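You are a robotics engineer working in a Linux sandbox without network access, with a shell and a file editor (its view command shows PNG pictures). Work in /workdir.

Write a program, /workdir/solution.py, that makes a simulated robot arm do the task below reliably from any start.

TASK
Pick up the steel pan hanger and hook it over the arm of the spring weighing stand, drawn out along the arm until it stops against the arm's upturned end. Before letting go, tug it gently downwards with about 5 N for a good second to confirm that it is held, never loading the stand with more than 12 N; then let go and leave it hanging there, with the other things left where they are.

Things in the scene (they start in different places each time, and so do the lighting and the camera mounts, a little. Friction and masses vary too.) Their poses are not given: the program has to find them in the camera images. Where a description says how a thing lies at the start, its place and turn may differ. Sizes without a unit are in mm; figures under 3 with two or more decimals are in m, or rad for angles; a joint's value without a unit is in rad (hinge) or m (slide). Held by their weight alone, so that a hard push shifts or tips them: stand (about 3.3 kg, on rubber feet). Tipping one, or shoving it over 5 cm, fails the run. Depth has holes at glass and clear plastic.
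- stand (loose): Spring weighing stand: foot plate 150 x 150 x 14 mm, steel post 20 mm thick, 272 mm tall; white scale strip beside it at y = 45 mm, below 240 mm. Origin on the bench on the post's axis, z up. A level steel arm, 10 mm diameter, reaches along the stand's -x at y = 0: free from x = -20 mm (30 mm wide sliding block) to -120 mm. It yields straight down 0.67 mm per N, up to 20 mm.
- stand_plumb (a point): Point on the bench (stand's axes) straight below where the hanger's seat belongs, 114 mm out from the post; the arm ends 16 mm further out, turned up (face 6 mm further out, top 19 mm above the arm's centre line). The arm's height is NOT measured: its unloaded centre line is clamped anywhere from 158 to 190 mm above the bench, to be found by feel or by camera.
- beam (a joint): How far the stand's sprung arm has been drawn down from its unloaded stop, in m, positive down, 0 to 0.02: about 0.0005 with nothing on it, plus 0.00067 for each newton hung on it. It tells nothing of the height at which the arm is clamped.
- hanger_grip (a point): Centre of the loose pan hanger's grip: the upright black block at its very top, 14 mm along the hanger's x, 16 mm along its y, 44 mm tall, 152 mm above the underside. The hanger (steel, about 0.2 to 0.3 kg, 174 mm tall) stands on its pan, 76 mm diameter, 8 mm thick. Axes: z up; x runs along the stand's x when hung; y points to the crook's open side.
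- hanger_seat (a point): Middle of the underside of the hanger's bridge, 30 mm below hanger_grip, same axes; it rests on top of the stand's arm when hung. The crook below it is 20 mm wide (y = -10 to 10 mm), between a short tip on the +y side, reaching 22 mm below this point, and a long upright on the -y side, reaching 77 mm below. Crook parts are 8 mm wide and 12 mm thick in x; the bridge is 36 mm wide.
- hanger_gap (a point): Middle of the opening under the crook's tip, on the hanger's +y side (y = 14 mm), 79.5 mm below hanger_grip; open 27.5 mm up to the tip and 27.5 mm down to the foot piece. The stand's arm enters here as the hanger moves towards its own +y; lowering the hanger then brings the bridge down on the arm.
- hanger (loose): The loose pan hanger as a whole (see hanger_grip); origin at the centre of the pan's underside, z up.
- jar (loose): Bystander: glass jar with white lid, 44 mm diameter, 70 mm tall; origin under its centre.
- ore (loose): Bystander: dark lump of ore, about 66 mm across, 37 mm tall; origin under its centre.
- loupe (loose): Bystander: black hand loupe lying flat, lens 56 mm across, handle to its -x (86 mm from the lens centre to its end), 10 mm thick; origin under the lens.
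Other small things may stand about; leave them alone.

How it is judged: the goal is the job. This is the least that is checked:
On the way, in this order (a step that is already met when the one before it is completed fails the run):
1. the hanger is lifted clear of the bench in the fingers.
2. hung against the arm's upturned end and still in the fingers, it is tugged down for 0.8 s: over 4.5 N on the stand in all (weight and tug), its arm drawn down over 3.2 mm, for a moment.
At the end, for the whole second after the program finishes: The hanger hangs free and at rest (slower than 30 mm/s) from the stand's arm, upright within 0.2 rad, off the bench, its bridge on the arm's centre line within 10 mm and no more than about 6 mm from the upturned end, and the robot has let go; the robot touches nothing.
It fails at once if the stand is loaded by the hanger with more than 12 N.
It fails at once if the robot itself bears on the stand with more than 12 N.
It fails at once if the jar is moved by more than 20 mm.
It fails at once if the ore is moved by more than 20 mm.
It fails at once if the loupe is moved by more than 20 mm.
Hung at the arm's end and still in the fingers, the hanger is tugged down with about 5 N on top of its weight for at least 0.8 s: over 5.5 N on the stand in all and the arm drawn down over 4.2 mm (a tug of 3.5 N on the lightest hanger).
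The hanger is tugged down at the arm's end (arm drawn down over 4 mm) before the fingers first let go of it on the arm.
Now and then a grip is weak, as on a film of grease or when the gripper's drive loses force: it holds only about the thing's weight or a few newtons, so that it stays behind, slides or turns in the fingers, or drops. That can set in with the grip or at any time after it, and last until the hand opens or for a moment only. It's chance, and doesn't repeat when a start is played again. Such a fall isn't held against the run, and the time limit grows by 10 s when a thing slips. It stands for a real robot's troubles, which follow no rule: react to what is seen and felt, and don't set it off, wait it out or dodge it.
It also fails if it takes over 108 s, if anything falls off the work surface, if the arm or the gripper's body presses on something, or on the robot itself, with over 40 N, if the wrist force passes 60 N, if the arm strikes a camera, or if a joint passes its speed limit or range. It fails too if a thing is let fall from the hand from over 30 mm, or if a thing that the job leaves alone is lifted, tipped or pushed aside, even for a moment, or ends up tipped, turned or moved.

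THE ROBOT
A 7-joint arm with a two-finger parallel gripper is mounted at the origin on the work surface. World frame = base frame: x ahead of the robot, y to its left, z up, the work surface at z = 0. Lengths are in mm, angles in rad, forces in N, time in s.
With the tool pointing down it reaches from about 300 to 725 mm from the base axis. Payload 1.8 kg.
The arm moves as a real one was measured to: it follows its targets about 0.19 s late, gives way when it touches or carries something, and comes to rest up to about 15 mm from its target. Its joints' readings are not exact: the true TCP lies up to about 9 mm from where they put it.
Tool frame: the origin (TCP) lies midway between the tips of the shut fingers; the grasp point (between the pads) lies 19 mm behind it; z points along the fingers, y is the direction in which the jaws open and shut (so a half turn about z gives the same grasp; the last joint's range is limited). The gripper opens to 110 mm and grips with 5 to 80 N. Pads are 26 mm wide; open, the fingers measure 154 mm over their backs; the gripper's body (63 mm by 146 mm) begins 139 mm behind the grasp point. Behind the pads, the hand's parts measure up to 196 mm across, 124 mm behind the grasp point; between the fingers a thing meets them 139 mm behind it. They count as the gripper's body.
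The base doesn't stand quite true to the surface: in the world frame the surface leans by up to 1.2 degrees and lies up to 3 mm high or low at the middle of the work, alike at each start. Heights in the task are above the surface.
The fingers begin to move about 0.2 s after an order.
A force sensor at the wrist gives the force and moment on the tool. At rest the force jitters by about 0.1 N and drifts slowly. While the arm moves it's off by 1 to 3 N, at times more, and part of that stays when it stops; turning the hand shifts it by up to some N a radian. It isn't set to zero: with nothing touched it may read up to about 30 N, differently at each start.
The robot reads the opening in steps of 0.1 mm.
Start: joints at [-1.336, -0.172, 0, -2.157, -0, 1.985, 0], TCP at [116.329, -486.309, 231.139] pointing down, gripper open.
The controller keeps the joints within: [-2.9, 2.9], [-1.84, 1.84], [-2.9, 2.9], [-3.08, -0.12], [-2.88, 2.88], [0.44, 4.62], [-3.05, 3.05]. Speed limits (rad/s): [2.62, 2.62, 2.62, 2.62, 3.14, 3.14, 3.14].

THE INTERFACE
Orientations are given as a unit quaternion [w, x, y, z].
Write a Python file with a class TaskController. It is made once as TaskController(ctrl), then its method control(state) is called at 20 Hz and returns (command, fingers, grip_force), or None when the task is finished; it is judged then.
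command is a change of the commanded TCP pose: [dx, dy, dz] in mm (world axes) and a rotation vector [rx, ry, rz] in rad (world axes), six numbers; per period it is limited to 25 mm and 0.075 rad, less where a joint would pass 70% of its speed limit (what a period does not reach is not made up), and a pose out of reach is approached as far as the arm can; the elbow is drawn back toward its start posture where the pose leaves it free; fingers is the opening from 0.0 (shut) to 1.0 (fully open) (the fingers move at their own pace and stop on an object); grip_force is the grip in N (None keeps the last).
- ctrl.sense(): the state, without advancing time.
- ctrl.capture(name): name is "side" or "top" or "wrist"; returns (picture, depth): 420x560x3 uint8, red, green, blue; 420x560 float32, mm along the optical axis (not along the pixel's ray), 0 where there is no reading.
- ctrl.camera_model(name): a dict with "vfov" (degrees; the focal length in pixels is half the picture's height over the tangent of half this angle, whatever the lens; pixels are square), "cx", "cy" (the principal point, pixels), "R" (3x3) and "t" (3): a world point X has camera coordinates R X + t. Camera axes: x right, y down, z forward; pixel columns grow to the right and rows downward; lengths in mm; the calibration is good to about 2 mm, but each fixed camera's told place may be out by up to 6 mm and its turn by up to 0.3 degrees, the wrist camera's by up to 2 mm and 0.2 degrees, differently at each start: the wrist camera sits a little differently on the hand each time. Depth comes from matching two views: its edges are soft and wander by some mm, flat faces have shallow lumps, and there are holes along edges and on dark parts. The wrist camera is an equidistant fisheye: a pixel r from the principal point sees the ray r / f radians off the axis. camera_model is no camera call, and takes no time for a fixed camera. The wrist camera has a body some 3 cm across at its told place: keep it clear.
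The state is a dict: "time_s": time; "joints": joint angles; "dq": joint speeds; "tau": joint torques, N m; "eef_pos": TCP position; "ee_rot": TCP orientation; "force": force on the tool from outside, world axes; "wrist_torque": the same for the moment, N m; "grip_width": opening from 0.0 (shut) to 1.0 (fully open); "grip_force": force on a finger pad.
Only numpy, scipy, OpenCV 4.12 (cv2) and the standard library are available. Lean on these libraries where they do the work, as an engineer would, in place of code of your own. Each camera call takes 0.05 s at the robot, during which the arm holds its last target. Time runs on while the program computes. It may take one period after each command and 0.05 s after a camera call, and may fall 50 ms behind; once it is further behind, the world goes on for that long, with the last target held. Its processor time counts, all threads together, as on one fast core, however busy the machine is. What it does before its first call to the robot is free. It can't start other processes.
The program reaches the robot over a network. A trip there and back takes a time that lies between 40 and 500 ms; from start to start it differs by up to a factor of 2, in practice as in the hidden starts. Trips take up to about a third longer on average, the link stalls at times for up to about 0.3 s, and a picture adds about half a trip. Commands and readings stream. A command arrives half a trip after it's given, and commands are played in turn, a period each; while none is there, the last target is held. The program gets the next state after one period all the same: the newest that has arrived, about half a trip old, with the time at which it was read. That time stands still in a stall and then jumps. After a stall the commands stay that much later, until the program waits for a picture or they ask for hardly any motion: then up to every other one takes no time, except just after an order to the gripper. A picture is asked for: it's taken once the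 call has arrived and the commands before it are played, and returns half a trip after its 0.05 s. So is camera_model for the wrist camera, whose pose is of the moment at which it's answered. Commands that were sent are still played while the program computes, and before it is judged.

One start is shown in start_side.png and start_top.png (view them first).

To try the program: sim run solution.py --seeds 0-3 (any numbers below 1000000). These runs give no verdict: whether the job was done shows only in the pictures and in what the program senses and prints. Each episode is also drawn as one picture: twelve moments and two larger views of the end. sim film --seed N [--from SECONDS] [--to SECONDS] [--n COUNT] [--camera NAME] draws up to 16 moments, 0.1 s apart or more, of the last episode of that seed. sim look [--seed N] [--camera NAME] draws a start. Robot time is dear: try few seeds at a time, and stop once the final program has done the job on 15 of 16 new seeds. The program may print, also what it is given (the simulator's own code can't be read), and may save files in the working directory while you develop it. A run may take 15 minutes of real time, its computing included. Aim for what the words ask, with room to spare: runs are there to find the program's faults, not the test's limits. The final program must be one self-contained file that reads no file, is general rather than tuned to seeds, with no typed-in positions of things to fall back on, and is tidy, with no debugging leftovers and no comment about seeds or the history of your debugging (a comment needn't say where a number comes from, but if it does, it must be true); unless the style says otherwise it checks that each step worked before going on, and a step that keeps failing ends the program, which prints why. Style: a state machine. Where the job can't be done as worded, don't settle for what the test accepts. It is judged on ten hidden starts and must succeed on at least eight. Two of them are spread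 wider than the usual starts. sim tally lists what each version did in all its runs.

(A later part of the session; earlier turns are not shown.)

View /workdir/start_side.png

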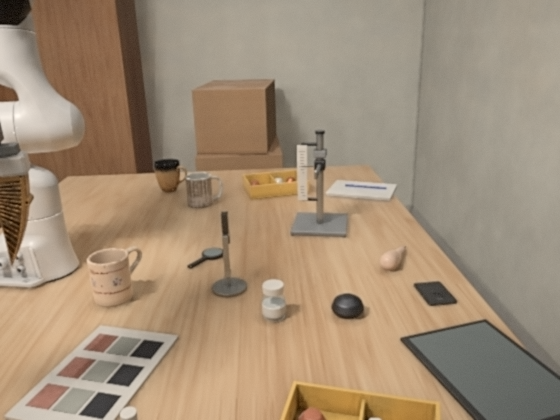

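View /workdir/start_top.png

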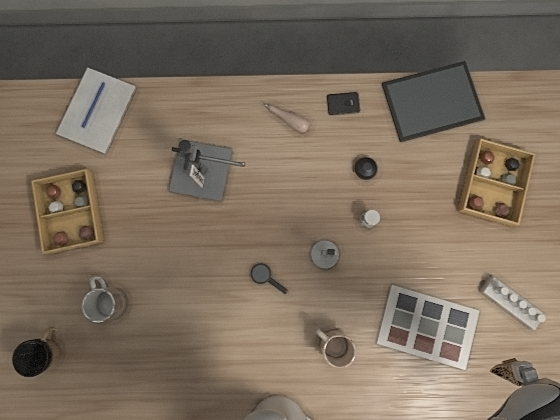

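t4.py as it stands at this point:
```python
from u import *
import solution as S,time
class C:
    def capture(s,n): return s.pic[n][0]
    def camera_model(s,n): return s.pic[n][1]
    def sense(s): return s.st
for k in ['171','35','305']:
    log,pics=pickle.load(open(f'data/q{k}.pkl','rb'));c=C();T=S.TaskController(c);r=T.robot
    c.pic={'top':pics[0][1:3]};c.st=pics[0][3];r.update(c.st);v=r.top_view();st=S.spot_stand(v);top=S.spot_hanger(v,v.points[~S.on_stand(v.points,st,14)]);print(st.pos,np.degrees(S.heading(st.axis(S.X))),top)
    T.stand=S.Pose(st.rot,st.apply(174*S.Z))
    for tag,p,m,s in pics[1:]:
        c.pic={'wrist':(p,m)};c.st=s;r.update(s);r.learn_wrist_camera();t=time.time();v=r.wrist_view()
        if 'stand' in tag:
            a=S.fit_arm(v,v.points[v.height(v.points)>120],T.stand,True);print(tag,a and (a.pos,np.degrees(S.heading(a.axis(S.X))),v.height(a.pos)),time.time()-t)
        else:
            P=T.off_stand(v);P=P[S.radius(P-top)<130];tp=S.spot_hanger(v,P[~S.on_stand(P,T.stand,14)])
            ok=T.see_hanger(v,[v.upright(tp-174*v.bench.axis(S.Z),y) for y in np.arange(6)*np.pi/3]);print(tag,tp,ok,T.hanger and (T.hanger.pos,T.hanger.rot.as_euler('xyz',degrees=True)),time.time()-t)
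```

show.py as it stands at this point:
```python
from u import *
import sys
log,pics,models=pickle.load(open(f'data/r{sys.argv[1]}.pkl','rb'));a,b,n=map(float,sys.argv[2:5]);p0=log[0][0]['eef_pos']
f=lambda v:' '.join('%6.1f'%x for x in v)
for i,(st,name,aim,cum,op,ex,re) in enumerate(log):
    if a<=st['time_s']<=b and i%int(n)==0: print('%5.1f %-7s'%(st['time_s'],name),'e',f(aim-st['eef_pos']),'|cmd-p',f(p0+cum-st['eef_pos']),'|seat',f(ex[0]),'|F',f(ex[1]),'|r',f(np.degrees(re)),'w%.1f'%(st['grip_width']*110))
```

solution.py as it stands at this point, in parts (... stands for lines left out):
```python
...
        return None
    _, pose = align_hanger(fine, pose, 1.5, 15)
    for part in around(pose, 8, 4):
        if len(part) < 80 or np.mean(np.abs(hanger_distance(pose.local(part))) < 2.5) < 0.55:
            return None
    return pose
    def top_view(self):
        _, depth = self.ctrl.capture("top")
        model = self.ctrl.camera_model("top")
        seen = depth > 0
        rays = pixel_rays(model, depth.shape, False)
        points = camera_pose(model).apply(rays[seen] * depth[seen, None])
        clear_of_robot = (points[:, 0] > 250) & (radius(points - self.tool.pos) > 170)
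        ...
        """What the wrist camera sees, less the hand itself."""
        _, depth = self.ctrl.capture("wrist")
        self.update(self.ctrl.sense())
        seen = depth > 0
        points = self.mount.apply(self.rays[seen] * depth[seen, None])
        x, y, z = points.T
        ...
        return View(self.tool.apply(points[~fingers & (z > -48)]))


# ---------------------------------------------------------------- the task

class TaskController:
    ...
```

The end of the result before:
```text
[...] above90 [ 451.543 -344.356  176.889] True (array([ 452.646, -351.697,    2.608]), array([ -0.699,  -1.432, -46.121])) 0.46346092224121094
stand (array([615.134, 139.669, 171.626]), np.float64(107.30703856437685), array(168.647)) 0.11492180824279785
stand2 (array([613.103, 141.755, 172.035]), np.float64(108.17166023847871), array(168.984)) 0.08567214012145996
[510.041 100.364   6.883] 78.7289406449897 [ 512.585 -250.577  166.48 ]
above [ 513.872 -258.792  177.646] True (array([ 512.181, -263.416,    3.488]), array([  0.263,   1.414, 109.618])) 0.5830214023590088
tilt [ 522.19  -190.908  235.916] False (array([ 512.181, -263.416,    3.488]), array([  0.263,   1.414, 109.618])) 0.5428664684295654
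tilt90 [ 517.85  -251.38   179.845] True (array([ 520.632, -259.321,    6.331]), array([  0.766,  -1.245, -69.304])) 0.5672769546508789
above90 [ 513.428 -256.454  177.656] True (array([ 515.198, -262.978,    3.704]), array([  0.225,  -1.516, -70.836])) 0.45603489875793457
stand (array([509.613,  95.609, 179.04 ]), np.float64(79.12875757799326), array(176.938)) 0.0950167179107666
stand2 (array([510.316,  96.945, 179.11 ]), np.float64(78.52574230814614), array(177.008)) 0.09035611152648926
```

```bash
cd /workdir; python3 - <<'E'
s=open('solution.py').read()
a=s.index("        seen = depth > 0\n        points = self.mount.apply");b=s.index("# ---------------------------------------------------------------- the task")
s=s[:a]+'''        points = self.mount.apply(self.rays * depth[..., None])
        _, y, z = np.moveaxis(points, -1, 0)
        between_pads = (np.abs(y) < self.width / 2 - 3) & (z > -48) & self.holding
        hand = (depth > 0) & (z < 4) & ~between_pads
        hand = ndimage.binary_dilation(hand, iterations=1 if self.holding else 4)
        return View(self.tool.apply(points[(depth > 0) & ~hand]))


'''+s[b:]
s=s.replace("if len(part) < 80 or np.mean(np.abs(hanger_distance(pose.local(part))) < 2.5) < 0.55:","if len(part) < 250 or np.mean(np.abs(hanger_distance(pose.local(part))) < 2.5) < 0.6:")
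open('solution.py','w').write(s)
E
OMP_NUM_THREADS=1 python3 t4.py | grep -v ^stand; cat solution.py tail.py > dev.py; sim run dev.py --seeds 1-2
```

```text
[670.519 218.43    0.888] 80.84219949645612 [668.426  -9.086 166.755]
above [674.842 -14.443 181.441] True (array([675.226, -17.612,   7.205]), array([  0.427,   1.208, 161.26 ])) 0.5851130485534668
tilt [675.896 -15.257 180.943] True (array([674.136, -18.141,   6.981]), array([  0.391,   0.922, 160.791])) 0.5288667678833008
tilt90 [674.362  -9.208 183.23 ] True (array([678.33 , -17.259,   9.576]), array([  0.691,   1.309, 162.642])) 0.43260836601257324
above90 [671.302 -13.9   179.76 ] True (array([673.881, -18.383,   5.679]), array([  0.603,   0.805, 161.785])) 0.5232803821563721
[601.45  154.288   1.225] 112.11309088429192 [ 447.471 -330.674  162.242]
above [ 453.705 -346.488  177.328] True (array([ 452.397, -349.141,    2.395]), array([ -0.148,  -0.801, -42.972])) 0.5815637111663818
tilt [ 456.87  -346.772  178.221] True (array([ 451.811, -353.26 ,    4.016]), array([ -1.448,  -1.308, -44.465])) 0.5392768383026123
tilt90 [ 455.895 -340.064  178.957] True (array([ 458.819, -348.714,    5.209]), array([ -0.24 ,  -1.561, -43.786])) 0.4574611186981201
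above90 [ 451.543 -344.356  176.889] True (array([ 452.6  , -351.755,    2.629]), array([ -0.734,  -1.433, -46.185])) 0.4696214199066162
[510.041 100.364   6.883] 78.7289406449897 [ 512.585 -250.577  166.48 ]
above [ 513.872 -258.792  177.646] True (array([ 512.181, -263.416,    3.488]), array([  0.263,   1.414, 109.618])) 0.5256829261779785
tilt [ 516.936 -260.223  178.321] True (array([ 512.411, -265.208,    4.281]), array([ -0.177,  -1.683, -72.223])) 0.44060611724853516
tilt90 [ 517.85  -251.38   179.845] True (array([ 520.632, -259.321,    6.331]), array([  0.766,  -1.245, -69.304])) 0.4228031635284424
above90 [ 513.428 -256.454  177.656] True (array([ 515.198, -262.978,    3.704]), array([  0.225,  -1.516, -70.836])) 0.440258264541626
seed 1: ran (54.65 s, 0.67 s of it while the program computed)
  peaks (forces smoothed over 0.04 s; joint_speed as a share of its limit): {'wrist_N': 6.13, 'joint_speed': 0.32}
  printed:
      0.0 s  survey
      0.0 s  inspect
          H True 3.1 [ 4.501e+02 -3.484e+02  2.000e-01] yaw -46 lean 0.2 seat_tool [ 48.5 -97.6 111.2] ax [ 0.004 -0.008] err [-277.8  339.2  -52.1] w 56.0
      3.1 s  hover
          H True 5.4 [ 452.8 -348.6    2.2] yaw -41 lean 0.1 seat_tool [ 8.8  3.2 80. ] ax [-0.015 -0.008] err [-278.9  337.5  -50.1] w 56.0
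      5.4 s  grasp
     10.3 s  lift
          H True 12.3 [ 458.5 -353.8   18.4] yaw -44 lean 1.0 seat_tool [-0.8 -1.2 13.6] ax [ 0.004 -0.004] err [-283.8  334.6  -33.9] w 13.7
     12.3 s  carry
          H True 18.0 [707.6 -14.4  80.3] yaw 116 lean 2.0 seat_tool [-0.8 -0.8 13.6] ax [ 0.001 -0.   ] err [-81.5 -30.3  23.8] w 13.7
          A True [614.8 141.6 170.9] yaw 107.3 h 168.9 err [-64.8 -41.8  22.2] W 2.60
     18.0 s  enter
          H True 24.1 [643.6  46.8  95.4] yaw 106 lean 0.6 seat_tool [-0.5 -1.8 13.6] ax [ 0.002 -0.   ] err [16.9  0.8 39.5] w 13.7
          A True [614.4 141.5 173.1] yaw 107.7 h 168.8 err [17.   1.1 37.4] W 2.60
     24.1 s  lower
          H True 30.4 [647.6  47.4  56.1] yaw 105 lean 0.2 seat_tool [-0.6 -1.2 13.6] ax [ 0.002 -0.001] err [16.8 -1.1 -1.9] w 13.7
          A True [614.6 141.5 171.5] yaw 107.3 h 167.2 err [16.8 -1.7 -0.2] W 2.60
     30.4 s  draw
          H True 36.8 [652.8  33.6  56.8] yaw 106 lean 0.7 seat_tool [-0.5 -1.  13.6] ax [-0.004  0.   ] err [ 0.6 -2.1  0.2] w 13.7
          A True [615.2 141.7 171.7] yaw 106.8 h 167.9 err [ 0.6 -2.5 -0.2] W 2.60
     36.8 s  tug
             tugged with 5.6 N; the hand went down 5.3 mm
          H True 46.4 [651.2  32.4  55.8] yaw 105 lean 0.7 seat_tool [-0.4 -1.6 13.5] ax [-0.004 -0.008] err [ 1.1  0.2 -1.1] w 13.7
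          A True [614.2 141.4 170.9] yaw 107.5 h 167.1 err [ 1.1  0.6 -0.3] W 2.60
     46.4 s  release
     50.2 s  verify
          H True 51.3 [651.3  28.7  56.2] yaw 107 lean 0.4 seat_tool [-0.3  7.5 77.2] ax [ 0.    -0.004] err [-1.5  0.2  0.1] w 56.0
          H True 51.9 [652.1  28.9  56.3] yaw 108 lean 0.6 seat_tool [-0.2  7.7 77.1] ax [ 0.001 -0.01 ] err [-1.4  0.1  0.1] w 56.0
          H True 52.4 [650.9  28.8  56.2] yaw 109 lean 0.3 seat_tool [-0.2  7.6 77.2] ax [-0.002 -0.001] err [-1.4  0.1  0. ] w 56.0
          H True 52.9 [651.4  28.5  56.3] yaw 108 lean 0.5 seat_tool [-0.2  7.5 77.1] ax [ 0.003 -0.005] err [-1.4  0.3  0.1] w 56.0
          A True [616.  142.  170.9] yaw 106.6 h 167.1 err [-1.4  0.4  0. ] W 2.60
             seat -1.4 mm from the end, 0.4 mm across; lean 0.009 rad
    done: the hanger hangs at the arm's end
    id 354
seed 2: ran (54.75 s, 0.68 s of it while the program computed)
  peaks (forces smoothed over 0.04 s; joint_speed as a share of its limit): {'wrist_N': 5.71, 'joint_speed': 0.51}
  printed:
      0.0 s  survey
             the top camera shows no stand
      0.0 s  survey
      0.3 s  inspect
          H True 3.5 [ 510.2 -260.7    1.2] yaw -66 lean 0.2 seat_tool [ 39.3 -93.  111.1] ax [ 0.008 -0.015] err [-238.8  -67.4  -60.2] w 56.0
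      3.5 s  hover
          H True 5.8 [ 512.  -260.1    3.3] yaw -69 lean 0.2 seat_tool [ 7.8 -2.4 79.7] ax [-0.018 -0.   ] err [-237.8  -68.6  -58.2] w 56.0
      5.8 s  grasp
     10.5 s  lift
          H True 12.4 [ 517.2 -263.2   17.5] yaw -69 lean 0.7 seat_tool [-2.4  0.9 14.7] ax [ 0.002 -0.005] err [-238.9  -72.9  -44. ] w 13.7
     12.4 s  carry
          H True 18.0 [ 511.7 -101.    87.4] yaw 78 lean 1.7 seat_tool [-2.3 -0.1 14.7] ax [ 0.003 -0.01 ] err [-83.8 -40.2  24.9] w 13.7
          A True [509.8  94.6 177.8] yaw 77.3 h 177.2 err [-77.9 -45.2  23.2] W 2.59
     18.0 s  enter
          H True 25.3 [492.3  -1.9 101.4] yaw 75 lean 0.7 seat_tool [-2.  -0.4 14.8] ax [-0.009  0.   ] err [15.6 -3.1 39.1] w 13.7
          A True [510.6  94.4 180.7] yaw 77.2 h 177.0 err [15.8 -2.6 36.6] W 2.59
     25.3 s  lower
          H True 31.9 [490.7  -2.3  63.2] yaw 76 lean 0.7 seat_tool [-2.  -0.  14.7] ax [-0.006 -0.004] err [15.9 -0.7 -1.6] w 13.7
          A True [510.4  94.5 179.1] yaw 77.0 h 175.5 err [15.9 -1.4  0.1] W 2.59
     31.9 s  draw
          H True 36.8 [486.3 -14.8  63.7] yaw 75 lean 0.6 seat_tool [-1.6  0.1 14.7] ax [-0.007 -0.005] err [2.4 0.4 0.4] w 13.7
          A True [510.6  94.4 179.4] yaw 76.9 h 176.1 err [2.4 0.4 0.1] W 2.59
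     36.8 s  tug
             tugged with 5.5 N; the hand went down 5.2 mm
          H True 46.8 [490.  -15.9  62.6] yaw 77 lean 0.2 seat_tool [-2.2 -0.1 14.8] ax [-0.003 -0.006] err [ 2.5 -2.4 -1. ] w 13.7
          A True [510.6  94.4 178.6] yaw 76.8 h 175.3 err [ 2.5 -2.6 -0.1] W 2.59
     46.8 s  release
     50.6 s  verify
          H True 51.6 [487.1 -19.2  63. ] yaw 77 lean 2.0 seat_tool [-3.   1.4 80.3] ax [0.009 0.023] err [ 0.3 -4.8  0.1] w 56.0
          H True 52.1 [486.8 -19.   62.8] yaw 77 lean 1.9 seat_tool [-3.3  0.9 80.4] ax [0.004 0.022] err [-0.  -4.3  0. ] w 56.0
          H True 52.5 [487.5 -18.7  62.8] yaw 77 lean 1.7 seat_tool [-3.   1.1 80.5] ax [0.004 0.019] err [ 0.4 -4.5 -0.1] w 56.0
          H True 53.0 [487.  -19.8  62.9] yaw 79 lean 2.0 seat_tool [-3.2  1.4 80.4] ax [0.011 0.022] err [ 0.1 -4.7  0. ] w 56.0
          A True [512.3  94.  178.4] yaw 76.5 h 175.2 err [ 0.1 -3.5 -0. ] W 2.59
             seat 0.1 mm from the end, -3.5 mm across; lean 0.035 rad
    done: the hanger hangs at the arm's end
    id 3052
seed 1 drawn, picture: /workdir/pics/film_9_1.png
seed 2 drawn, picture: /workdir/pics/film_9_2.png
2 run
```

View /workdir/pics/film_9_1.png

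```bash
cd /workdir; python3 show.py 3052 5 52 5
```

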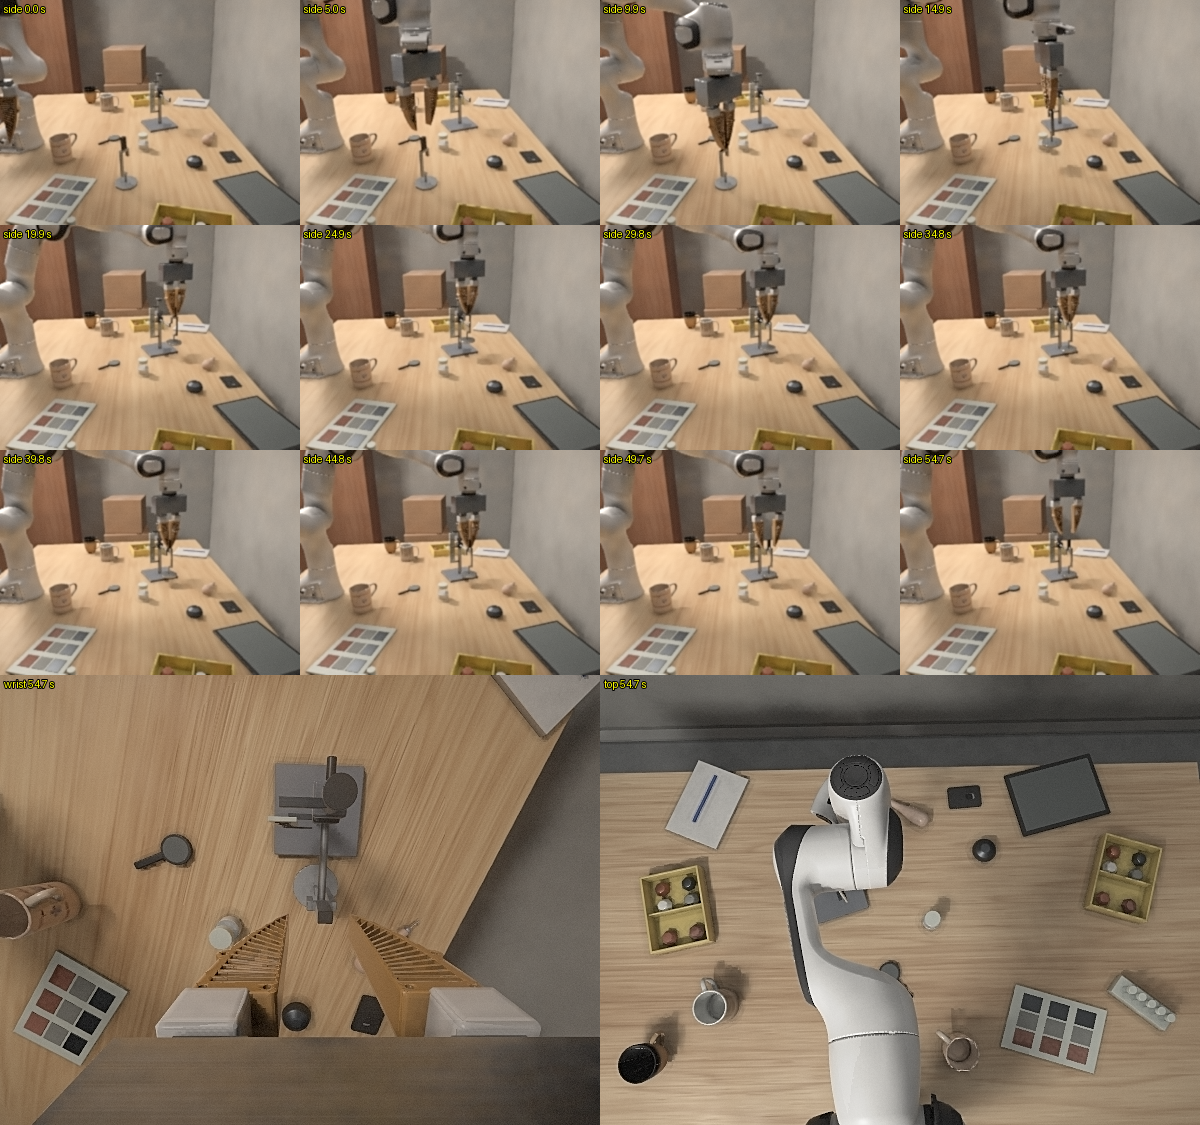

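```text
  5.0 hover   e    3.5   -8.6    1.1 |cmd-p    3.5   -8.6    1.1 |seat    0.0    0.0    0.0 |F    0.0    0.0    0.0 |r   -1.1   -0.2   -1.0 w56.0
  5.3 hover   e    4.1   -5.0    0.1 |cmd-p    4.1   -5.0    0.1 |seat    0.0    0.0    0.0 |F    0.0    0.0    0.0 |r   -1.0   -0.1   -0.6 w56.0
  6.0 grasp   e    4.0   -5.5   -3.5 |cmd-p    4.0   -5.5   -3.5 |seat    0.0    0.0    0.0 |F    0.0    0.0    0.0 |r   -0.9   -0.2   -0.8 w56.0
  6.2 grasp   e    4.3   -5.5  -17.2 |cmd-p    4.3   -5.5  -17.2 |seat    0.0    0.0    0.0 |F    0.0    0.0    0.0 |r   -0.9   -0.3   -1.5 w56.0
  6.5 grasp   e    3.5   -5.0  -32.7 |cmd-p    3.5   -5.0  -32.7 |seat    0.0    0.0    0.0 |F    0.0    0.0    0.0 |r   -1.0   -0.3   -2.1 w56.0
  6.7 grasp   e    0.5   -3.9  -36.1 |cmd-p    0.5   -3.9  -36.1 |seat    0.0    0.0    0.0 |F    0.0    0.0    0.0 |r   -1.0   -0.3   -2.2 w56.0
  6.9 grasp   e   -0.2   -4.1  -25.0 |cmd-p   -0.2   -4.1  -25.0 |seat    0.0    0.0    0.0 |F    0.0    0.0    0.0 |r   -1.2   -0.3   -1.7 w56.0
  7.2 grasp   e   -0.3   -4.5  -11.9 |cmd-p   -0.3   -4.4   -8.9 |seat    0.0    0.0    0.0 |F    0.0    0.0    0.0 |r   -1.3   -0.3   -0.9 w56.0
  7.4 grasp   e   -0.0   -4.6   -5.2 |cmd-p   -0.1   -4.5   -2.2 |seat    0.0    0.0    0.0 |F    0.0    0.0    0.0 |r   -1.3   -0.4   -0.6 w56.0
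  7.7 grasp   e   -0.1   -4.3   -5.1 |cmd-p   -0.4   -6.1   -4.0 |seat    0.0    0.0    0.0 |F    0.0    0.0    0.0 |r   -1.2   -0.4   -0.5 w56.0
  8.0 grasp   e   -0.3   -3.7   -5.1 |cmd-p   -0.9   -7.2   -5.9 |seat    0.0    0.0    0.0 |F    0.0    0.0    0.0 |r   -1.1   -0.3   -0.5 w56.0
  8.2 grasp   e   -0.3   -2.0   -4.0 |cmd-p   -1.3   -7.0   -6.5 |seat    0.0    0.0    0.0 |F    0.0    0.0    0.0 |r   -0.9   -0.2   -0.4 w56.0
  8.4 grasp   e    0.4   -0.4   -2.1 |cmd-p   -0.6   -6.0   -6.0 |seat    0.0    0.0    0.0 |F    0.0    0.0    0.0 |r   -0.7   -0.1   -0.3 w56.0
  8.7 grasp   e    0.7    0.8   -0.5 |cmd-p    0.1   -4.7   -5.0 |seat    0.0    0.0    0.0 |F    0.0    0.0    0.0 |r   -0.5   -0.1   -0.2 w56.0
  9.0 grasp   e    0.6    1.2    0.8 |cmd-p    0.4   -3.7   -3.7 |seat    0.0    0.0    0.0 |F    0.0    0.0    0.0 |r   -0.4   -0.1   -0.1 w56.0
  9.2 grasp   e    0.2    0.8    1.3 |cmd-p    0.0   -4.1   -3.2 |seat    0.0    0.0    0.0 |F    0.0    0.0    0.0 |r   -0.3   -0.1   -0.1 w56.0
  9.4 grasp   e   -0.2    0.3    1.3 |cmd-p   -0.4   -4.6   -3.2 |seat    0.0    0.0    0.0 |F    0.0    0.0    0.0 |r   -0.2   -0.1   -0.1 w49.0
  9.6 grasp   e   -0.1    0.5    1.3 |cmd-p   -0.3   -4.4   -3.2 |seat    0.0    0.0    0.0 |F    0.0    0.0    0.0 |r   -0.2   -0.1   -0.1 w26.6
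  9.9 grasp   e   -1.7    0.1    1.0 |cmd-p   -1.9   -4.8   -3.5 |seat    0.0    0.0    0.0 |F    0.0    0.0    0.0 |r   -0.1    0.1   -0.1 w15.2
 10.2 grasp   e   -1.5    0.1    1.4 |cmd-p   -1.7   -4.9   -3.1 |seat    0.0    0.0    0.0 |F    0.0    0.0    0.0 |r   -0.1    0.1   -0.1 w13.7
 10.5 grasp   e   -1.5    0.1    1.4 |cmd-p   -1.7   -4.8   -3.1 |seat    0.0    0.0    0.0 |F    0.0    0.0    0.0 |r   -0.0    0.1   -0.1 w13.7
 10.7 lift    e   -1.5    0.1    5.0 |cmd-p   -1.7   -4.8    0.5 |seat -351.8  -68.6  -53.2 |F    0.7    0.2    5.1 |r   -0.0    0.0   -0.1 w13.7
 10.9 lift    e   -1.5    0.1   16.7 |cmd-p   -1.7   -4.8   12.2 |seat -351.8  -68.6  -53.2 |F    0.9    0.4    5.5 |r   -0.0    0.0   -0.1 w13.7
 11.2 lift    e   -1.5    0.1   27.2 |cmd-p   -1.7   -4.8   22.7 |seat -351.8  -68.6  -53.1 |F    0.6   -0.1    3.4 |r    0.0    0.0   -0.1 w13.7
 11.5 lift    e   -1.9    1.5   28.0 |cmd-p   -2.2   -3.5   23.5 |seat -353.1  -69.3  -51.8 |F    0.0    0.2   -0.5 |r    0.1    0.2   -0.0 w13.7
 11.7 lift    e   -5.4    3.7   19.6 |cmd-p   -5.6   -1.2   15.2 |seat -354.7  -73.3  -43.5 |F    0.0   -0.1   -0.4 |r    0.4    0.8   -0.0 w13.7
 11.9 lift    e   -5.8    3.8   15.0 |cmd-p   -6.0   -1.2   10.5 |seat -354.6  -73.8  -38.8 |F    0.1    0.0    0.1 |r    0.5    0.9   -0.0 w13.7
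 12.6 carry   e   -5.5    3.8   20.5 |cmd-p   -5.7   -1.1   16.1 |seat -352.9  -72.9  -39.0 |F    0.1   -0.2   -0.4 |r    0.5    0.9   -0.0 w13.7
 12.9 carry   e   -5.5    3.8   48.5 |cmd-p   -5.7   -1.1   44.0 |seat -352.9  -72.9  -39.0 |F    0.1   -0.0   -0.3 |r    0.5    0.9   -0.0 w13.7
 13.1 carry   e   -4.7    3.5   71.3 |cmd-p   -4.9   -1.4   66.8 |seat -352.7  -72.1  -31.1 |F    0.1   -0.1   -1.2 |r    0.4    0.6   -0.0 w13.7
 13.4 carry   e   -4.8    3.9   51.6 |cmd-p   -5.0   -1.0   47.2 |seat -352.8  -72.3   -1.8 |F    0.6   -0.1   -0.9 |r    0.5    0.5    0.1 w13.7
 13.6 carry   e   -5.2    8.3   19.5 |cmd-p   -5.4    3.4   15.0 |seat -353.0  -73.0   30.3 |F    0.0    0.1    0.4 |r    0.7    0.9    3.6 w13.7
 13.9 carry   e   -5.9   16.9   12.0 |cmd-p   -6.1   12.0    7.6 |seat -352.4  -73.4   37.7 |F   -0.0    0.0   -0.1 |r    0.8    1.2   11.6 w13.7
 14.1 carry   e   -7.5   26.4   12.2 |cmd-p   -7.7   21.5    7.8 |seat -348.2  -73.9   37.5 |F   -0.2    0.0   -0.3 |r    0.7    1.2   20.0 w13.7
 14.4 carry   e  -10.5   36.8   12.5 |cmd-p  -10.7   31.8    8.1 |seat -341.1  -74.9   37.2 |F    0.2   -0.2   -0.3 |r    0.8    1.3   26.8 w13.7
 14.6 carry   e  -11.0   44.1   13.0 |cmd-p  -11.2   39.2    8.5 |seat -329.2  -72.5   36.6 |F    0.2    0.3   -0.3 |r    0.9    1.2   31.9 w13.7
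 14.9 carry   e  -10.1   48.3   12.3 |cmd-p  -10.3   43.4    7.9 |seat -313.3  -68.0   37.2 |F    0.4    0.3   -0.4 |r    1.0    1.1   35.0 w13.7
 15.1 carry   e   -9.1   51.4   12.0 |cmd-p   -9.3   46.5    7.5 |seat -296.6  -63.5   37.5 |F    0.5    0.9    0.1 |r    1.1    0.9   37.0 w13.7
 15.4 carry   e   -8.9   48.7   11.9 |cmd-p   -9.2   43.8    7.4 |seat -275.4  -59.2   37.4 |F    1.1    1.2    0.0 |r    0.8    0.7   35.0 w13.7
 15.6 carry   e   -9.2   43.5   12.0 |cmd-p   -9.4   38.6    7.5 |seat -254.3  -55.8   37.1 |F    0.6    0.9    0.2 |r    0.5    0.6   30.7 w13.7
 15.9 carry   e   -9.7   37.1   12.2 |cmd-p   -9.9   32.1    7.7 |seat -235.5  -53.1   36.8 |F    1.4    1.0    0.3 |r    0.3    0.5   25.2 w13.7
 16.1 carry   e  -10.1   28.8   12.4 |cmd-p  -10.3   23.9    8.0 |seat -219.4  -51.0   36.5 |F    0.5    1.1   -0.1 |r    0.2    0.4   18.0 w13.7
 16.4 carry   e   -9.9   19.3   12.6 |cmd-p  -10.1   14.4    8.1 |seat -207.4  -48.9   36.2 |F    0.8    1.0   -0.0 |r    0.1    0.3    9.7 w13.7
 16.6 carry   e   -9.6   12.1    8.1 |cmd-p   -9.8    7.1    3.6 |seat -200.2  -47.6   36.2 |F    0.6    1.3   -0.4 |r    0.0    0.3    3.3 w13.7
 16.8 carry   e   -9.5   10.1    4.9 |cmd-p   -9.7    5.2    0.5 |seat -198.3  -47.2   36.1 |F    0.4    1.2   -0.2 |r    0.0    0.3    1.5 w13.7
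 17.1 carry   e   -6.1    9.3    8.8 |cmd-p   -6.3    4.4    4.3 |seat -198.1  -43.6   32.2 |F    0.9    1.2   -0.4 |r   -0.1   -0.2    1.0 w13.7
 17.4 carry   e   -4.1    8.9   11.0 |cmd-p   -4.3    4.0    6.6 |seat -198.1  -41.5   30.0 |F    0.8    1.4   -0.2 |r   -0.1   -0.5    1.0 w13.7
 18.1 enter   e   -3.5   11.1   11.2 |cmd-p   -3.7    6.2    6.8 |seat -191.9  -45.2   28.1 |F    0.6    1.2   -0.3 |r   -0.2   -0.5    0.9 w13.7
 18.4 enter   e   -1.1   24.9   11.2 |cmd-p   -1.3   20.0    6.8 |seat -191.8  -45.2   28.2 |F    0.6    1.2   -0.3 |r   -0.4   -0.5    0.6 w13.7
 18.6 enter   e    2.2   43.4   11.3 |cmd-p    2.0   38.5    6.8 |seat -188.2  -45.1   28.2 |F    0.3    1.5   -0.5 |r   -0.8   -0.6   -0.3 w13.7
 18.9 enter   e    3.9   52.1   11.3 |cmd-p    3.6   47.2    6.8 |seat -173.0  -44.3   28.4 |F    0.2    1.1   -0.4 |r   -1.1   -0.6   -1.2 w13.7
 19.0 enter   e    5.9   62.1   11.3 |cmd-p    5.7   57.1    6.8 |seat -165.1  -43.8   28.5 |F    0.7    1.3   -0.5 |r   -1.3   -0.7   -1.6 w13.7
 19.4 enter   e    3.3   33.0   11.4 |cmd-p    3.1   28.0    7.0 |seat -129.5  -39.6   29.0 |F    1.1    1.3   -0.4 |r   -1.2   -0.8   -1.2 w13.7
 19.6 enter   e    2.5   20.0   11.5 |cmd-p    2.3   15.0    7.0 |seat -116.6  -37.5   29.2 |F    0.0    1.1   -0.4 |r   -1.2   -0.8   -0.6 w13.7
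 19.9 enter   e    2.0    5.9   11.5 |cmd-p    2.0    1.4    7.6 |seat -102.8  -34.8   29.4 |F    1.1    1.6   -0.2 |r   -1.1   -0.8   -0.4 w13.7
 20.1 enter   e    2.0    4.5   11.5 |cmd-p    3.1    1.6   10.6 |seat -101.4  -34.6   29.4 |F    0.8    1.4   -0.4 |r   -1.1   -0.8   -0.3 w13.7
 20.4 enter   e    2.0    4.7   11.5 |cmd-p    4.2    3.5   13.6 |seat -101.6  -34.6   29.4 |F    0.5    1.4   -0.5 |r   -1.1   -0.8   -0.3 w13.7
 20.6 enter   e    2.0    2.7   11.5 |cmd-p    5.3    2.8   16.6 |seat  -99.6  -34.2   29.5 |F    0.6    1.2   -0.5 |r   -1.2   -0.8   -0.2 w13.7
 20.9 enter   e    0.6   -0.8    9.5 |cmd-p    4.9   -0.4   17.6 |seat  -96.0  -34.8   31.5 |F    0.5    1.4   -0.4 |r   -1.2   -0.6   -0.1 w13.7
 21.1 enter   e   -1.4   -3.3    6.5 |cmd-p    2.7   -4.0   17.3 |seat  -93.2  -36.4   34.5 |F    0.8    1.4   -0.1 |r   -1.2   -0.3    0.0 w13.7
 21.4 enter   e   -3.4   -5.0    3.6 |cmd-p   -0.6   -7.3   16.1 |seat  -91.1  -38.1   37.4 |F    0.9    1.5   -0.3 |r   -1.1    0.1    0.1 w13.7
 21.6 enter   e   -4.7   -4.3    1.2 |cmd-p   -3.8   -8.3   14.8 |seat  -91.5  -39.7   39.8 |F    0.6    1.5   -0.3 |r   -0.9    0.4    0.1 w13.7
 21.9 enter   e   -5.3   -2.6   -1.0 |cmd-p   -6.3   -7.9   12.5 |seat  -93.1  -40.7   41.9 |F    0.3    1.2   -0.2 |r   -0.7    0.6    0.1 w13.7
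 22.1 enter   e   -5.6   -1.0   -2.6 |cmd-p   -8.7   -7.1    9.9 |seat  -94.6  -41.4   43.5 |F    0.3    1.0   -0.2 |r   -0.5    0.8    0.1 w13.7
 22.4 enter   e   -5.7    0.4   -3.7 |cmd-p  -11.0   -6.0    7.3 |seat  -96.1  -42.0   44.6 |F    0.6    1.3   -0.0 |r   -0.3    0.9    0.0 w13.7
 22.6 enter   e   -7.4    1.7   -3.9 |cmd-p  -13.0   -4.6    6.8 |seat  -97.0  -42.2   44.7 |F    0.4    1.3   -0.3 |r   -0.2    0.9    0.0 w13.7
 22.9 enter   e  -13.3    3.7   -3.8 |cmd-p  -19.0   -2.7    6.9 |seat  -97.6  -42.2   44.6 |F    0.5    1.5   -0.2 |r   -0.1    0.9    0.0 w13.7
 23.1 enter   e  -21.0    5.4   -2.8 |cmd-p  -26.6   -0.9    7.9 |seat  -97.7  -40.8   43.4 |F    0.6    1.4    0.0 |r   -0.1    0.7    0.0 w13.7
 23.4 enter   e  -26.6    6.6   -2.6 |cmd-p  -32.3    0.2    8.1 |seat  -97.6  -37.2   43.1 |F    0.8    1.2    0.1 |r   -0.1    0.6    0.0 w13.7
 23.6 enter   e  -25.3    6.3   -2.9 |cmd-p  -31.0   -0.1    7.9 |seat  -97.6  -28.9   43.4 |F    0.6    0.9   -0.0 |r   -0.0    0.6    0.0 w13.7
 23.9 enter   e  -18.7    5.0   -3.1 |cmd-p  -24.3   -1.3    7.6 |seat  -97.8  -19.5   43.7 |F    0.6    1.0    0.1 |r    0.1    0.5   -0.0 w13.7
 24.1 enter   e   -9.5    3.4   -3.2 |cmd-p  -15.2   -3.0    7.5 |seat  -98.3  -10.2   44.0 |F    0.6    1.3   -0.3 |r    0.1    0.4   -0.0 w13.7
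 24.4 enter   e   -4.0    2.6   -3.4 |cmd-p   -9.7   -3.8    7.3 |seat  -98.7   -4.6   44.3 |F    0.6    1.4   -0.0 |r    0.1    0.4    0.0 w13.7
 24.6 enter   e   -2.8    2.5   -3.4 |cmd-p   -8.5   -3.8    7.3 |seat  -98.9   -3.5   44.3 |F    0.5    1.3   -0.1 |r    0.1    0.4    0.0 w13.7
 25.6 lower   e   -2.9    0.7   -0.1 |cmd-p   -8.5   -4.0    7.4 |seat  -98.2   -2.6   41.6 |F    0.4    1.2   -0.1 |r    0.1    0.4    0.0 w13.7
 25.8 lower   e   -2.9    0.6   -0.1 |cmd-p   -8.7   -4.0    7.4 |seat  -98.2   -2.6   41.6 |F    0.6    1.2   -0.2 |r    0.1    0.4    0.0 w13.7
 26.1 lower   e   -2.9    0.6   -0.1 |cmd-p  -10.0   -3.8    7.3 |seat  -98.1   -2.6   41.6 |F    0.5    1.1   -0.2 |r    0.1    0.4    0.0 w13.7
 26.3 lower   e   -2.7    0.4    0.1 |cmd-p  -11.1   -3.7    7.5 |seat  -98.0   -2.3   41.4 |F    0.3    1.1   -0.2 |r    0.0    0.4    0.0 w13.7
 26.6 lower   e   -2.0    0.1   -0.0 |cmd-p  -11.5   -3.9    7.1 |seat  -97.8   -1.6   41.2 |F    0.0    0.0   -0.1 |r    0.0    0.3    0.0 w13.7
 26.8 lower   e   -1.1   -0.2   -0.0 |cmd-p  -11.4   -4.1    3.8 |seat  -97.8   -0.6   41.2 |F   -0.2    0.1    0.1 |r    0.0    0.3    0.0 w13.7
 27.1 lower   e    0.4   -0.3    0.0 |cmd-p  -10.1   -4.3    1.5 |seat  -98.0    0.9   40.3 |F    0.1    0.2    0.2 |r    0.0    0.2    0.0 w13.7
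 27.3 lower   e    3.1   -0.3    0.1 |cmd-p   -6.3   -4.6    1.3 |seat  -98.6    3.6   37.4 |F    0.2   -0.0    0.1 |r    0.0   -0.1    0.0 w13.7
 27.6 lower   e    4.4    0.0    0.1 |cmd-p   -3.3   -4.1   -0.5 |seat  -99.2    4.9   36.0 |F    0.2   -1.0    0.2 |r    0.0   -0.3    0.0 w13.7
 27.8 lower   e    4.6    0.4    0.1 |cmd-p   -1.1   -3.4   -3.3 |seat  -99.7    5.0   35.6 |F    0.4   -1.6    0.4 |r    0.0   -0.3    0.1 w13.7
 28.1 lower   e    4.8    0.9    0.1 |cmd-p    0.9   -2.4   -4.7 |seat -100.1    5.1   33.8 |F    0.3   -1.4    0.3 |r    0.1   -0.3    0.1 w13.7
 28.3 lower   e    4.8    0.7    0.1 |cmd-p    2.9   -1.9   -5.1 |seat -100.0    5.1   30.9 |F   -0.0   -1.2    0.4 |r    0.1   -0.2    0.1 w13.7
 28.6 lower   e    4.5    0.0    0.1 |cmd-p    4.5   -2.2   -4.7 |seat  -99.2    5.0   27.3 |F    0.2   -0.8    0.3 |r    0.1   -0.4    0.0 w13.7
 28.8 lower   e    4.2   -0.7    0.1 |cmd-p    5.8   -3.0   -4.2 |seat  -98.5    4.9   23.6 |F    0.1   -0.4    0.3 |r    0.1   -0.5    0.0 w13.7
 29.0 lower   e    3.7   -1.3    0.1 |cmd-p    6.9   -4.0   -3.8 |seat  -97.8    4.5   20.0 |F    0.2    0.2    0.2 |r    0.1   -0.6    0.0 w13.7
 29.3 lower   e    1.9   -1.1    0.1 |cmd-p    6.3   -4.4   -3.4 |seat  -97.6    2.7   16.5 |F    0.0    0.3    0.3 |r    0.0   -0.5    0.0 w13.7
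 29.6 lower   e    0.4   -0.7    0.0 |cmd-p    5.3   -4.5   -2.7 |seat  -97.6    1.1   13.4 |F    0.3    0.1    0.4 |r    0.0   -0.4    0.1 w13.7
 29.8 lower   e   -0.8   -0.3   -0.0 |cmd-p    4.0   -4.2   -1.2 |seat  -97.8   -0.1   10.2 |F    0.2    0.4    0.2 |r   -0.0   -0.3    0.2 w13.7
 30.1 lower   e   -1.3    0.1   -0.0 |cmd-p    2.7   -3.7   -0.1 |seat  -98.0   -0.7    7.8 |F   -0.1    0.4    0.2 |r   -0.0   -0.3    0.2 w13.7
 30.3 lower   e   -1.1    0.1   -0.0 |cmd-p    2.1   -3.5    0.2 |seat  -98.1   -0.5    6.3 |F    0.4    0.2    0.1 |r   -0.0   -0.2    0.2 w13.7
 30.6 lower   e   -0.9    0.1   -0.0 |cmd-p    1.7   -3.5    0.3 |seat  -98.1   -0.3    4.9 |F    0.1    0.2    0.6 |r   -0.0   -0.2    0.2 w13.7
 30.6 lower   e   -0.9    0.1   -0.0 |cmd-p    1.4   -3.5   -0.3 |seat  -98.1   -0.3    4.7 |F    0.0    0.7    1.0 |r   -0.0   -0.2    0.2 w13.7
 31.1 lower   e   -0.9    0.0   -0.0 |cmd-p    1.1   -3.5   -0.1 |seat  -98.0   -0.4    4.1 |F   -0.1    0.5    1.8 |r    0.0   -0.1    0.2 w13.7
 31.3 lower   e   -0.9    0.0    0.3 |cmd-p    1.1   -3.5    0.2 |seat  -98.0   -0.4    3.7 |F   -0.2    0.5    2.2 |r    0.0   -0.1    0.1 w13.7
 31.6 draw    e   -1.3    0.3   -0.0 |cmd-p    0.9   -3.8    0.7 |seat  -98.1   -1.4    5.1 |F    0.1    0.6    2.7 |r    0.0   -0.1    0.1 w13.7
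 32.2 draw    e   -1.3    0.3   -0.0 |cmd-p   -0.4   -5.3    1.1 |seat  -98.1   -1.3    5.1 |F   -0.0    0.4    2.6 |r    0.0   -0.1    0.1 w13.7
 32.5 draw    e   -1.4    0.3   -0.0 |cmd-p   -1.7   -6.7    1.6 |seat  -98.2   -1.4    5.0 |F    0.5    0.7    2.7 |r    0.0   -0.1    0.1 w13.7
 32.7 draw    e   -1.9    0.4   -0.0 |cmd-p   -3.4   -7.5    2.0 |seat  -98.7   -1.9    5.1 |F    0.5    0.5    2.6 |r   -0.0   -0.0    0.2 w13.7
 33.0 draw    e   -2.2    0.5   -0.0 |cmd-p   -4.9   -7.9    2.5 |seat  -99.7   -2.2    5.0 |F    0.7    0.4    2.6 |r   -0.0    0.0    0.4 w13.7
 33.2 draw    e   -1.9    0.4   -0.0 |cmd-p   -5.9   -8.3    2.7 |seat -100.9   -2.0    5.2 |F    0.6    0.2    2.4 |r   -0.0    0.0    0.5 w13.7
 33.5 draw    e   -1.0    0.2   -0.0 |cmd-p   -5.8   -8.4    2.9 |seat -102.5   -1.0    5.3 |F    0.7   -0.1    2.2 |r   -0.0    0.1    0.6 w13.7
 33.7 draw    e    0.1   -0.0    0.0 |cmd-p   -5.0   -8.8    3.0 |seat -104.1    0.1    5.4 |F    0.6   -0.0    2.1 |r    0.0    0.1    0.7 w13.7
 34.0 draw    e    1.0   -0.2    0.0 |cmd-p   -3.8   -9.3    3.2 |seat -105.6    1.0    5.5 |F    0.5   -0.1    1.8 |r    0.1    0.1    0.8 w13.7
 34.2 draw    e    1.4   -0.3    0.0 |cmd-p   -2.7  -10.0    3.3 |seat -106.9    1.4    5.5 |F    0.6   -0.1    1.8 |r    0.1    0.0    0.7 w13.7
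 34.5 draw    e    1.3   -0.3    0.0 |cmd-p   -2.0  -10.6    3.5 |seat -108.2    1.3    5.5 |F    0.6    0.1    1.9 |r    0.0    0.0    0.6 w13.7
 34.7 draw    e    0.9   -0.2    0.0 |cmd-p   -1.7  -10.9    3.6 |seat -109.7    1.0    5.5 |F    0.6    0.2    1.8 |r   -0.0    0.0    0.4 w13.7
 35.0 draw    e    0.7   -0.2    0.0 |cmd-p   -1.5  -11.5    3.8 |seat -110.8    0.8    5.5 |F    0.6    0.3    1.7 |r   -0.0    0.0    0.3 w13.7
 35.2 draw    e    0.6   -0.1    0.0 |cmd-p   -1.5  -12.2    3.8 |seat -111.6    0.6    5.5 |F    1.4    0.4    1.5 |r   -0.0    0.0    0.1 w13.7
 35.5 draw    e    0.6   -0.1    0.0 |cmd-p   -1.5  -13.2    3.9 |seat -111.7    0.6    5.5 |F    1.9    0.4    1.7 |r   -0.0    0.0   -0.0 w13.7
 35.7 draw    e    0.5   -0.1    0.0 |cmd-p   -1.4  -13.7    4.0 |seat -111.8    0.5    5.5 |F    2.6    0.5    1.7 |r   -0.0    0.0   -0.1 w13.7
 36.0 draw    e    0.5   -0.1    0.0 |cmd-p   -1.3  -13.8    4.0 |seat -111.9    0.5    5.5 |F    3.0    0.5    1.6 |r   -0.0    0.0   -0.2 w13.7
 36.2 draw    e    0.5    0.0    0.0 |cmd-p   -1.3  -13.7    4.0 |seat -112.0    0.5    5.5 |F    3.4    0.7    1.6 |r   -0.0    0.0   -0.2 w13.7
 36.9 tug     e    0.4   -0.1    0.0 |cmd-p   -1.2  -13.3    3.3 |seat -111.6    0.4    5.1 |F    3.7    0.7    1.7 |r   -0.0    0.0   -0.2 w13.7
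 37.1 tug     e    0.4   -0.1    0.0 |cmd-p   -0.8  -12.4    1.6 |seat -111.6    0.4    5.1 |F    3.9    0.8    1.6 |r   -0.0    0.0   -0.2 w13.7
 37.4 tug     e    0.4   -0.1    0.0 |cmd-p   -0.4  -11.5   -0.2 |seat -111.6    0.4    5.1 |F    3.8    0.7    1.6 |r   -0.0    0.0   -0.2 w13.7
 37.6 tug     e    0.4   -0.1    0.0 |cmd-p   -0.0  -10.6   -1.8 |seat -111.6    0.4    4.9 |F    3.7    0.7    1.9 |r   -0.0    0.0   -0.2 w13.7
 37.9 tug     e    0.4   -0.1    0.0 |cmd-p    0.1  -10.2   -2.2 |seat -111.6    0.4    4.3 |F    3.6    0.7    2.5 |r   -0.0    0.1   -0.2 w13.7
 38.1 tug     e    0.4   -0.1    0.0 |cmd-p    0.5   -9.4   -3.7 |seat -111.5    0.4    4.1 |F    3.4    1.0    2.9 |r   -0.0    0.1   -0.2 w13.7
 38.4 tug     e    0.4   -0.1    0.0 |cmd-p    0.8   -8.9   -5.0 |seat -111.5    0.4    3.6 |F    2.9    1.1    3.5 |r   -0.0    0.1   -0.2 w13.7
 38.6 tug     e    0.4   -0.1    0.0 |cmd-p    0.9   -8.7   -6.1 |seat -111.4    0.4    3.1 |F    2.5    1.2    4.2 |r   -0.0    0.2   -0.2 w13.7
 38.9 tug     e    0.4   -0.1    0.0 |cmd-p    1.1   -8.6   -6.8 |seat -111.4    0.4    2.6 |F    2.2    1.2    4.7 |r   -0.0    0.2   -0.2 w13.7
 39.1 tug     e    0.4   -0.1    0.0 |cmd-p    1.3   -8.6   -7.5 |seat -111.3    0.4    2.1 |F    2.1    1.3    5.2 |r   -0.0    0.2   -0.2 w13.7
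 39.4 tug     e    0.4   -0.1    0.0 |cmd-p    1.4   -8.7   -8.0 |seat -111.3    0.3    1.8 |F    1.8    1.5    5.6 |r   -0.0    0.2   -0.2 w13.7
 39.6 tug     e    0.4   -0.1    0.0 |cmd-p    1.4   -8.8   -8.5 |seat -111.3    0.3    1.5 |F    1.8    1.5    5.9 |r   -0.0    0.3   -0.2 w13.7
 39.9 tug     e    0.4   -0.1    0.0 |cmd-p    1.6   -9.0   -9.0 |seat -111.3    0.3    1.3 |F    1.7    1.5    6.2 |r   -0.0    0.3   -0.2 w13.7
 40.1 tug     e    0.4   -0.1    0.0 |cmd-p    1.6   -9.2   -9.4 |seat -111.3    0.3    1.2 |F    1.6    1.7    6.3 |r   -0.0    0.3   -0.2 w13.7
 40.4 tug     e    0.4   -0.1    0.0 |cmd-p    1.7   -9.5   -9.8 |seat -111.3    0.3    1.0 |F    1.7    1.5    6.6 |r   -0.0    0.3   -0.2 w13.7
 40.6 tug     e    0.4   -0.1    0.0 |cmd-p    1.8   -9.6  -10.2 |seat -111.3    0.4    0.9 |F    1.7    1.5    6.7 |r   -0.0    0.3   -0.2 w13.7
 40.9 tug     e    0.4   -0.1    0.0 |cmd-p    1.9   -9.8  -10.4 |seat -111.3    0.4    0.8 |F    1.9    1.6    6.8 |r   -0.0    0.3   -0.2 w13.7
 41.1 tug     e    0.4   -0.1    0.0 |cmd-p    2.0   -9.8  -10.5 |seat -111.3    0.3    0.6 |F    2.0    1.6    7.1 |r   -0.0    0.3   -0.2 w13.7
 41.4 tug     e    0.4   -0.1    0.0 |cmd-p    2.2   -9.8  -10.6 |seat -111.3    0.4    0.4 |F    2.0    1.6    7.3 |r   -0.0    0.2   -0.2 w13.7
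 41.6 tug     e    0.4   -0.1    0.0 |cmd-p    2.3   -9.8  -10.5 |seat -111.3    0.4    0.2 |F    2.1    1.5    7.4 |r   -0.0    0.2   -0.2 w13.7
 41.9 tug     e    0.4   -0.1    0.0 |cmd-p    2.5   -9.7  -10.4 |seat -111.3    0.4    0.1 |F    2.0    1.7    7.6 |r   -0.0    0.2   -0.2 w13.7
 42.1 tug     e    0.4   -0.1    0.0 |cmd-p    2.6   -9.7  -10.4 |seat -111.3    0.4    0.0 |F    2.2    1.7    7.8 |r   -0.0    0.2   -0.2 w13.7
 42.4 tug     e    0.4   -0.1    0.0 |cmd-p    2.8   -9.6  -10.3 |seat -111.3    0.4   -0.1 |F    2.3    1.8    8.0 |r   -0.0    0.2   -0.2 w13.7
 42.6 tug     e    0.4   -0.1    0.0 |cmd-p    3.1   -8.9   -8.8 |seat -111.3    0.4   -0.1 |F    2.1    1.5    8.1 |r   -0.0    0.2   -0.2 w13.7
 42.9 tug     e    0.5   -0.1    0.0 |cmd-p    3.4   -8.2   -7.0 |seat -111.3    0.4   -0.2 |F    2.0    1.5    8.1 |r   -0.0    0.2   -0.2 w13.7
 43.1 tug     e    0.5   -0.1    0.0 |cmd-p    3.7   -7.7   -5.3 |seat -111.3    0.4   -0.2 |F    1.6    1.5    8.2 |r   -0.0    0.2   -0.2 w13.7
 43.4 tug     e    0.3   -0.1    0.0 |cmd-p    3.8   -7.4   -3.7 |seat -111.2    0.3   -0.0 |F    1.1    1.9    7.9 |r   -0.0    0.2   -0.3 w13.7
 43.6 tug     e   -0.1    0.0   -0.0 |cmd-p    3.4   -7.1   -2.4 |seat -111.1   -0.2    0.4 |F    1.0    1.7    7.6 |r   -0.0    0.3   -0.3 w13.7
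 43.8 tug     e   -0.6    0.1   -0.0 |cmd-p    2.7   -6.9   -1.1 |seat -111.1   -0.7    0.9 |F    1.0    1.5    6.9 |r   -0.0    0.3   -0.2 w13.7
 44.1 tug     e   -1.2    0.3   -0.0 |cmd-p    1.4   -6.6   -0.5 |seat -111.0   -1.4    1.5 |F    0.7    1.3    6.1 |r   -0.0    0.4   -0.2 w13.7
 44.4 tug     e   -1.5    0.3   -0.0 |cmd-p    0.3   -6.4    0.8 |seat -111.0   -1.6    1.8 |F    0.6    1.5    5.7 |r   -0.0    0.4   -0.1 w13.7
 44.6 tug     e   -2.0    0.5   -0.0 |cmd-p   -1.3   -6.2    1.5 |seat -111.0   -2.2    2.3 |F    0.3    1.4    5.1 |r   -0.0    0.5   -0.1 w13.7
 44.9 tug     e   -2.3    0.5   -0.1 |cmd-p   -2.7   -6.1    2.4 |seat -110.9   -2.5    2.6 |F    0.2    1.2    4.9 |r   -0.0    0.5   -0.1 w13.7
 45.1 tug     e   -2.5    0.6   -0.1 |cmd-p   -4.1   -6.0    3.1 |seat -110.9   -2.7    2.8 |F    0.3    1.1    4.4 |r   -0.0    0.6   -0.0 w13.7
 45.4 tug     e   -2.6    0.6   -0.1 |cmd-p   -5.5   -6.0    3.9 |seat -110.9   -2.8    2.9 |F    0.3    1.3    4.3 |r   -0.0    0.6   -0.0 w13.7
 45.6 tug     e   -2.5    0.6   -0.1 |cmd-p   -6.7   -5.9    4.4 |seat -110.9   -2.7    3.2 |F    0.4    0.9    4.1 |r   -0.0    0.5   -0.0 w13.7
 45.9 tug     e   -2.4    0.6   -0.1 |cmd-p   -7.8   -5.8    4.7 |seat -110.9   -2.6    3.6 |F    0.4    0.4    3.4 |r   -0.0    0.5   -0.0 w13.7
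 46.1 tug     e   -2.3    0.6   -0.3 |cmd-p   -7.7   -5.8    4.4 |seat -110.9   -2.5    3.9 |F    0.5    0.0    3.2 |r   -0.0    0.5   -0.0 w13.7
 46.4 tug     e   -2.3    0.6   -0.5 |cmd-p   -7.6   -5.8    4.2 |seat -110.9   -2.5    4.1 |F    0.5   -0.3    2.7 |r   -0.0    0.4   -0.0 w13.7
 47.0 release e   -2.3    0.6   -0.5 |cmd-p   -7.6   -5.8    4.2 |seat -111.5   -2.6    4.9 |F    0.5   -0.4    2.8 |r   -0.0    0.4   -0.0 w13.7
 47.3 release e   -2.3    0.6   -0.5 |cmd-p   -7.6   -5.8    4.2 |seat -111.5   -2.6    4.9 |F    0.6   -0.3    2.7 |r   -0.0    0.4   -0.0 w13.7
 47.5 release e   -2.2    0.6   -0.5 |cmd-p   -7.6   -5.8    4.2 |seat -111.5   -2.6    4.9 |F    0.2   -0.4    2.8 |r   -0.0    0.4   -0.0 w14.7
 47.8 release e   -2.2    0.6   -0.5 |cmd-p   -7.6   -5.8    4.2 |seat -111.5   -2.6    4.9 |F    0.3   -0.4    2.8 |r   -0.0    0.4   -0.0 w15.8
 48.0 release e   -1.7    0.6   -0.4 |cmd-p   -7.1   -5.8    4.3 |seat -111.6   -2.1    4.7 |F    0.4   -0.2    2.9 |r   -0.0    0.4   -0.0 w17.3
 48.3 release e   -1.3    0.5   -0.3 |cmd-p   -6.6   -5.9    4.5 |seat -111.7   -1.6    4.6 |F    0.4   -0.2    2.8 |r   -0.0    0.3   -0.0 w18.8
 48.5 release e   -1.1    0.5   -0.2 |cmd-p   -6.4   -5.8    4.5 |seat -111.8   -1.4    4.6 |F    0.2   -0.1    2.8 |r   -0.0    0.2   -0.0 w20.3
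 48.8 release e   -0.9    0.5   -0.2 |cmd-p   -6.3   -5.9    4.5 |seat -111.8   -1.3    4.6 |F    0.2   -0.1    2.8 |r   -0.0    0.2   -0.0 w21.7
 49.0 release e   -0.9    0.5   -0.2 |cmd-p   -6.3   -5.9    4.5 |seat -111.8   -1.2    4.6 |F    0.3   -0.1    2.7 |r   -0.0    0.2   -0.0 w24.5
 49.3 release e   -0.9    0.6   -0.2 |cmd-p   -6.3   -5.8    4.5 |seat -111.8   -1.2    4.6 |F    0.1   -0.1    2.8 |r   -0.0    0.2   -0.0 w43.9
 49.5 release e   -0.9    0.6    0.1 |cmd-p   -6.3   -5.8    4.9 |seat -111.8   -1.2    4.5 |F    0.3   -0.1    2.8 |r   -0.0    0.2   -0.0 w55.8
 49.8 release e   -0.9    0.5   11.2 |cmd-p   -6.3   -5.9   15.9 |seat -111.8   -1.2    4.5 |F    0.2   -0.1    2.8 |r   -0.0    0.2   -0.0 w56.0
 50.0 release e   -0.6    0.6   32.0 |cmd-p   -5.9   -5.8   36.7 |seat -111.9   -0.9    5.4 |F    0.1   -0.0    2.4 |r   -0.0    0.1   -0.0 w56.0
 50.3 release e   -1.0    0.7   42.3 |cmd-p   -6.4   -5.7   47.1 |seat -112.1   -1.5   16.6 |F   -0.0   -0.1    2.5 |r   -0.0   -0.2    0.0 w56.0
 50.5 release e   -1.5    0.9   29.1 |cmd-p   -6.8   -5.5   33.8 |seat -112.5   -2.5   40.9 |F    0.4    0.0    2.5 |r    0.0   -0.1    0.1 w56.0
 50.8 verify  e   -1.7    1.1    8.4 |cmd-p   -7.0   -5.3   13.1 |seat -112.8   -3.3   61.9 |F    0.2   -0.0    2.9 |r    0.0    0.1    0.1 w56.0
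 51.0 verify  e   -2.4    1.2   -0.3 |cmd-p   -7.8   -5.2    4.5 |seat -112.8   -4.2   70.6 |F    0.3    0.1    3.2 |r    0.0    0.2    0.1 w56.0
 51.7 verify  e   -2.2    1.2   -0.3 |cmd-p   -7.5   -5.2    4.4 |seat -112.8   -4.0   70.6 |F    0.4    0.2    2.8 |r    0.0    0.2    0.1 w56.0
```

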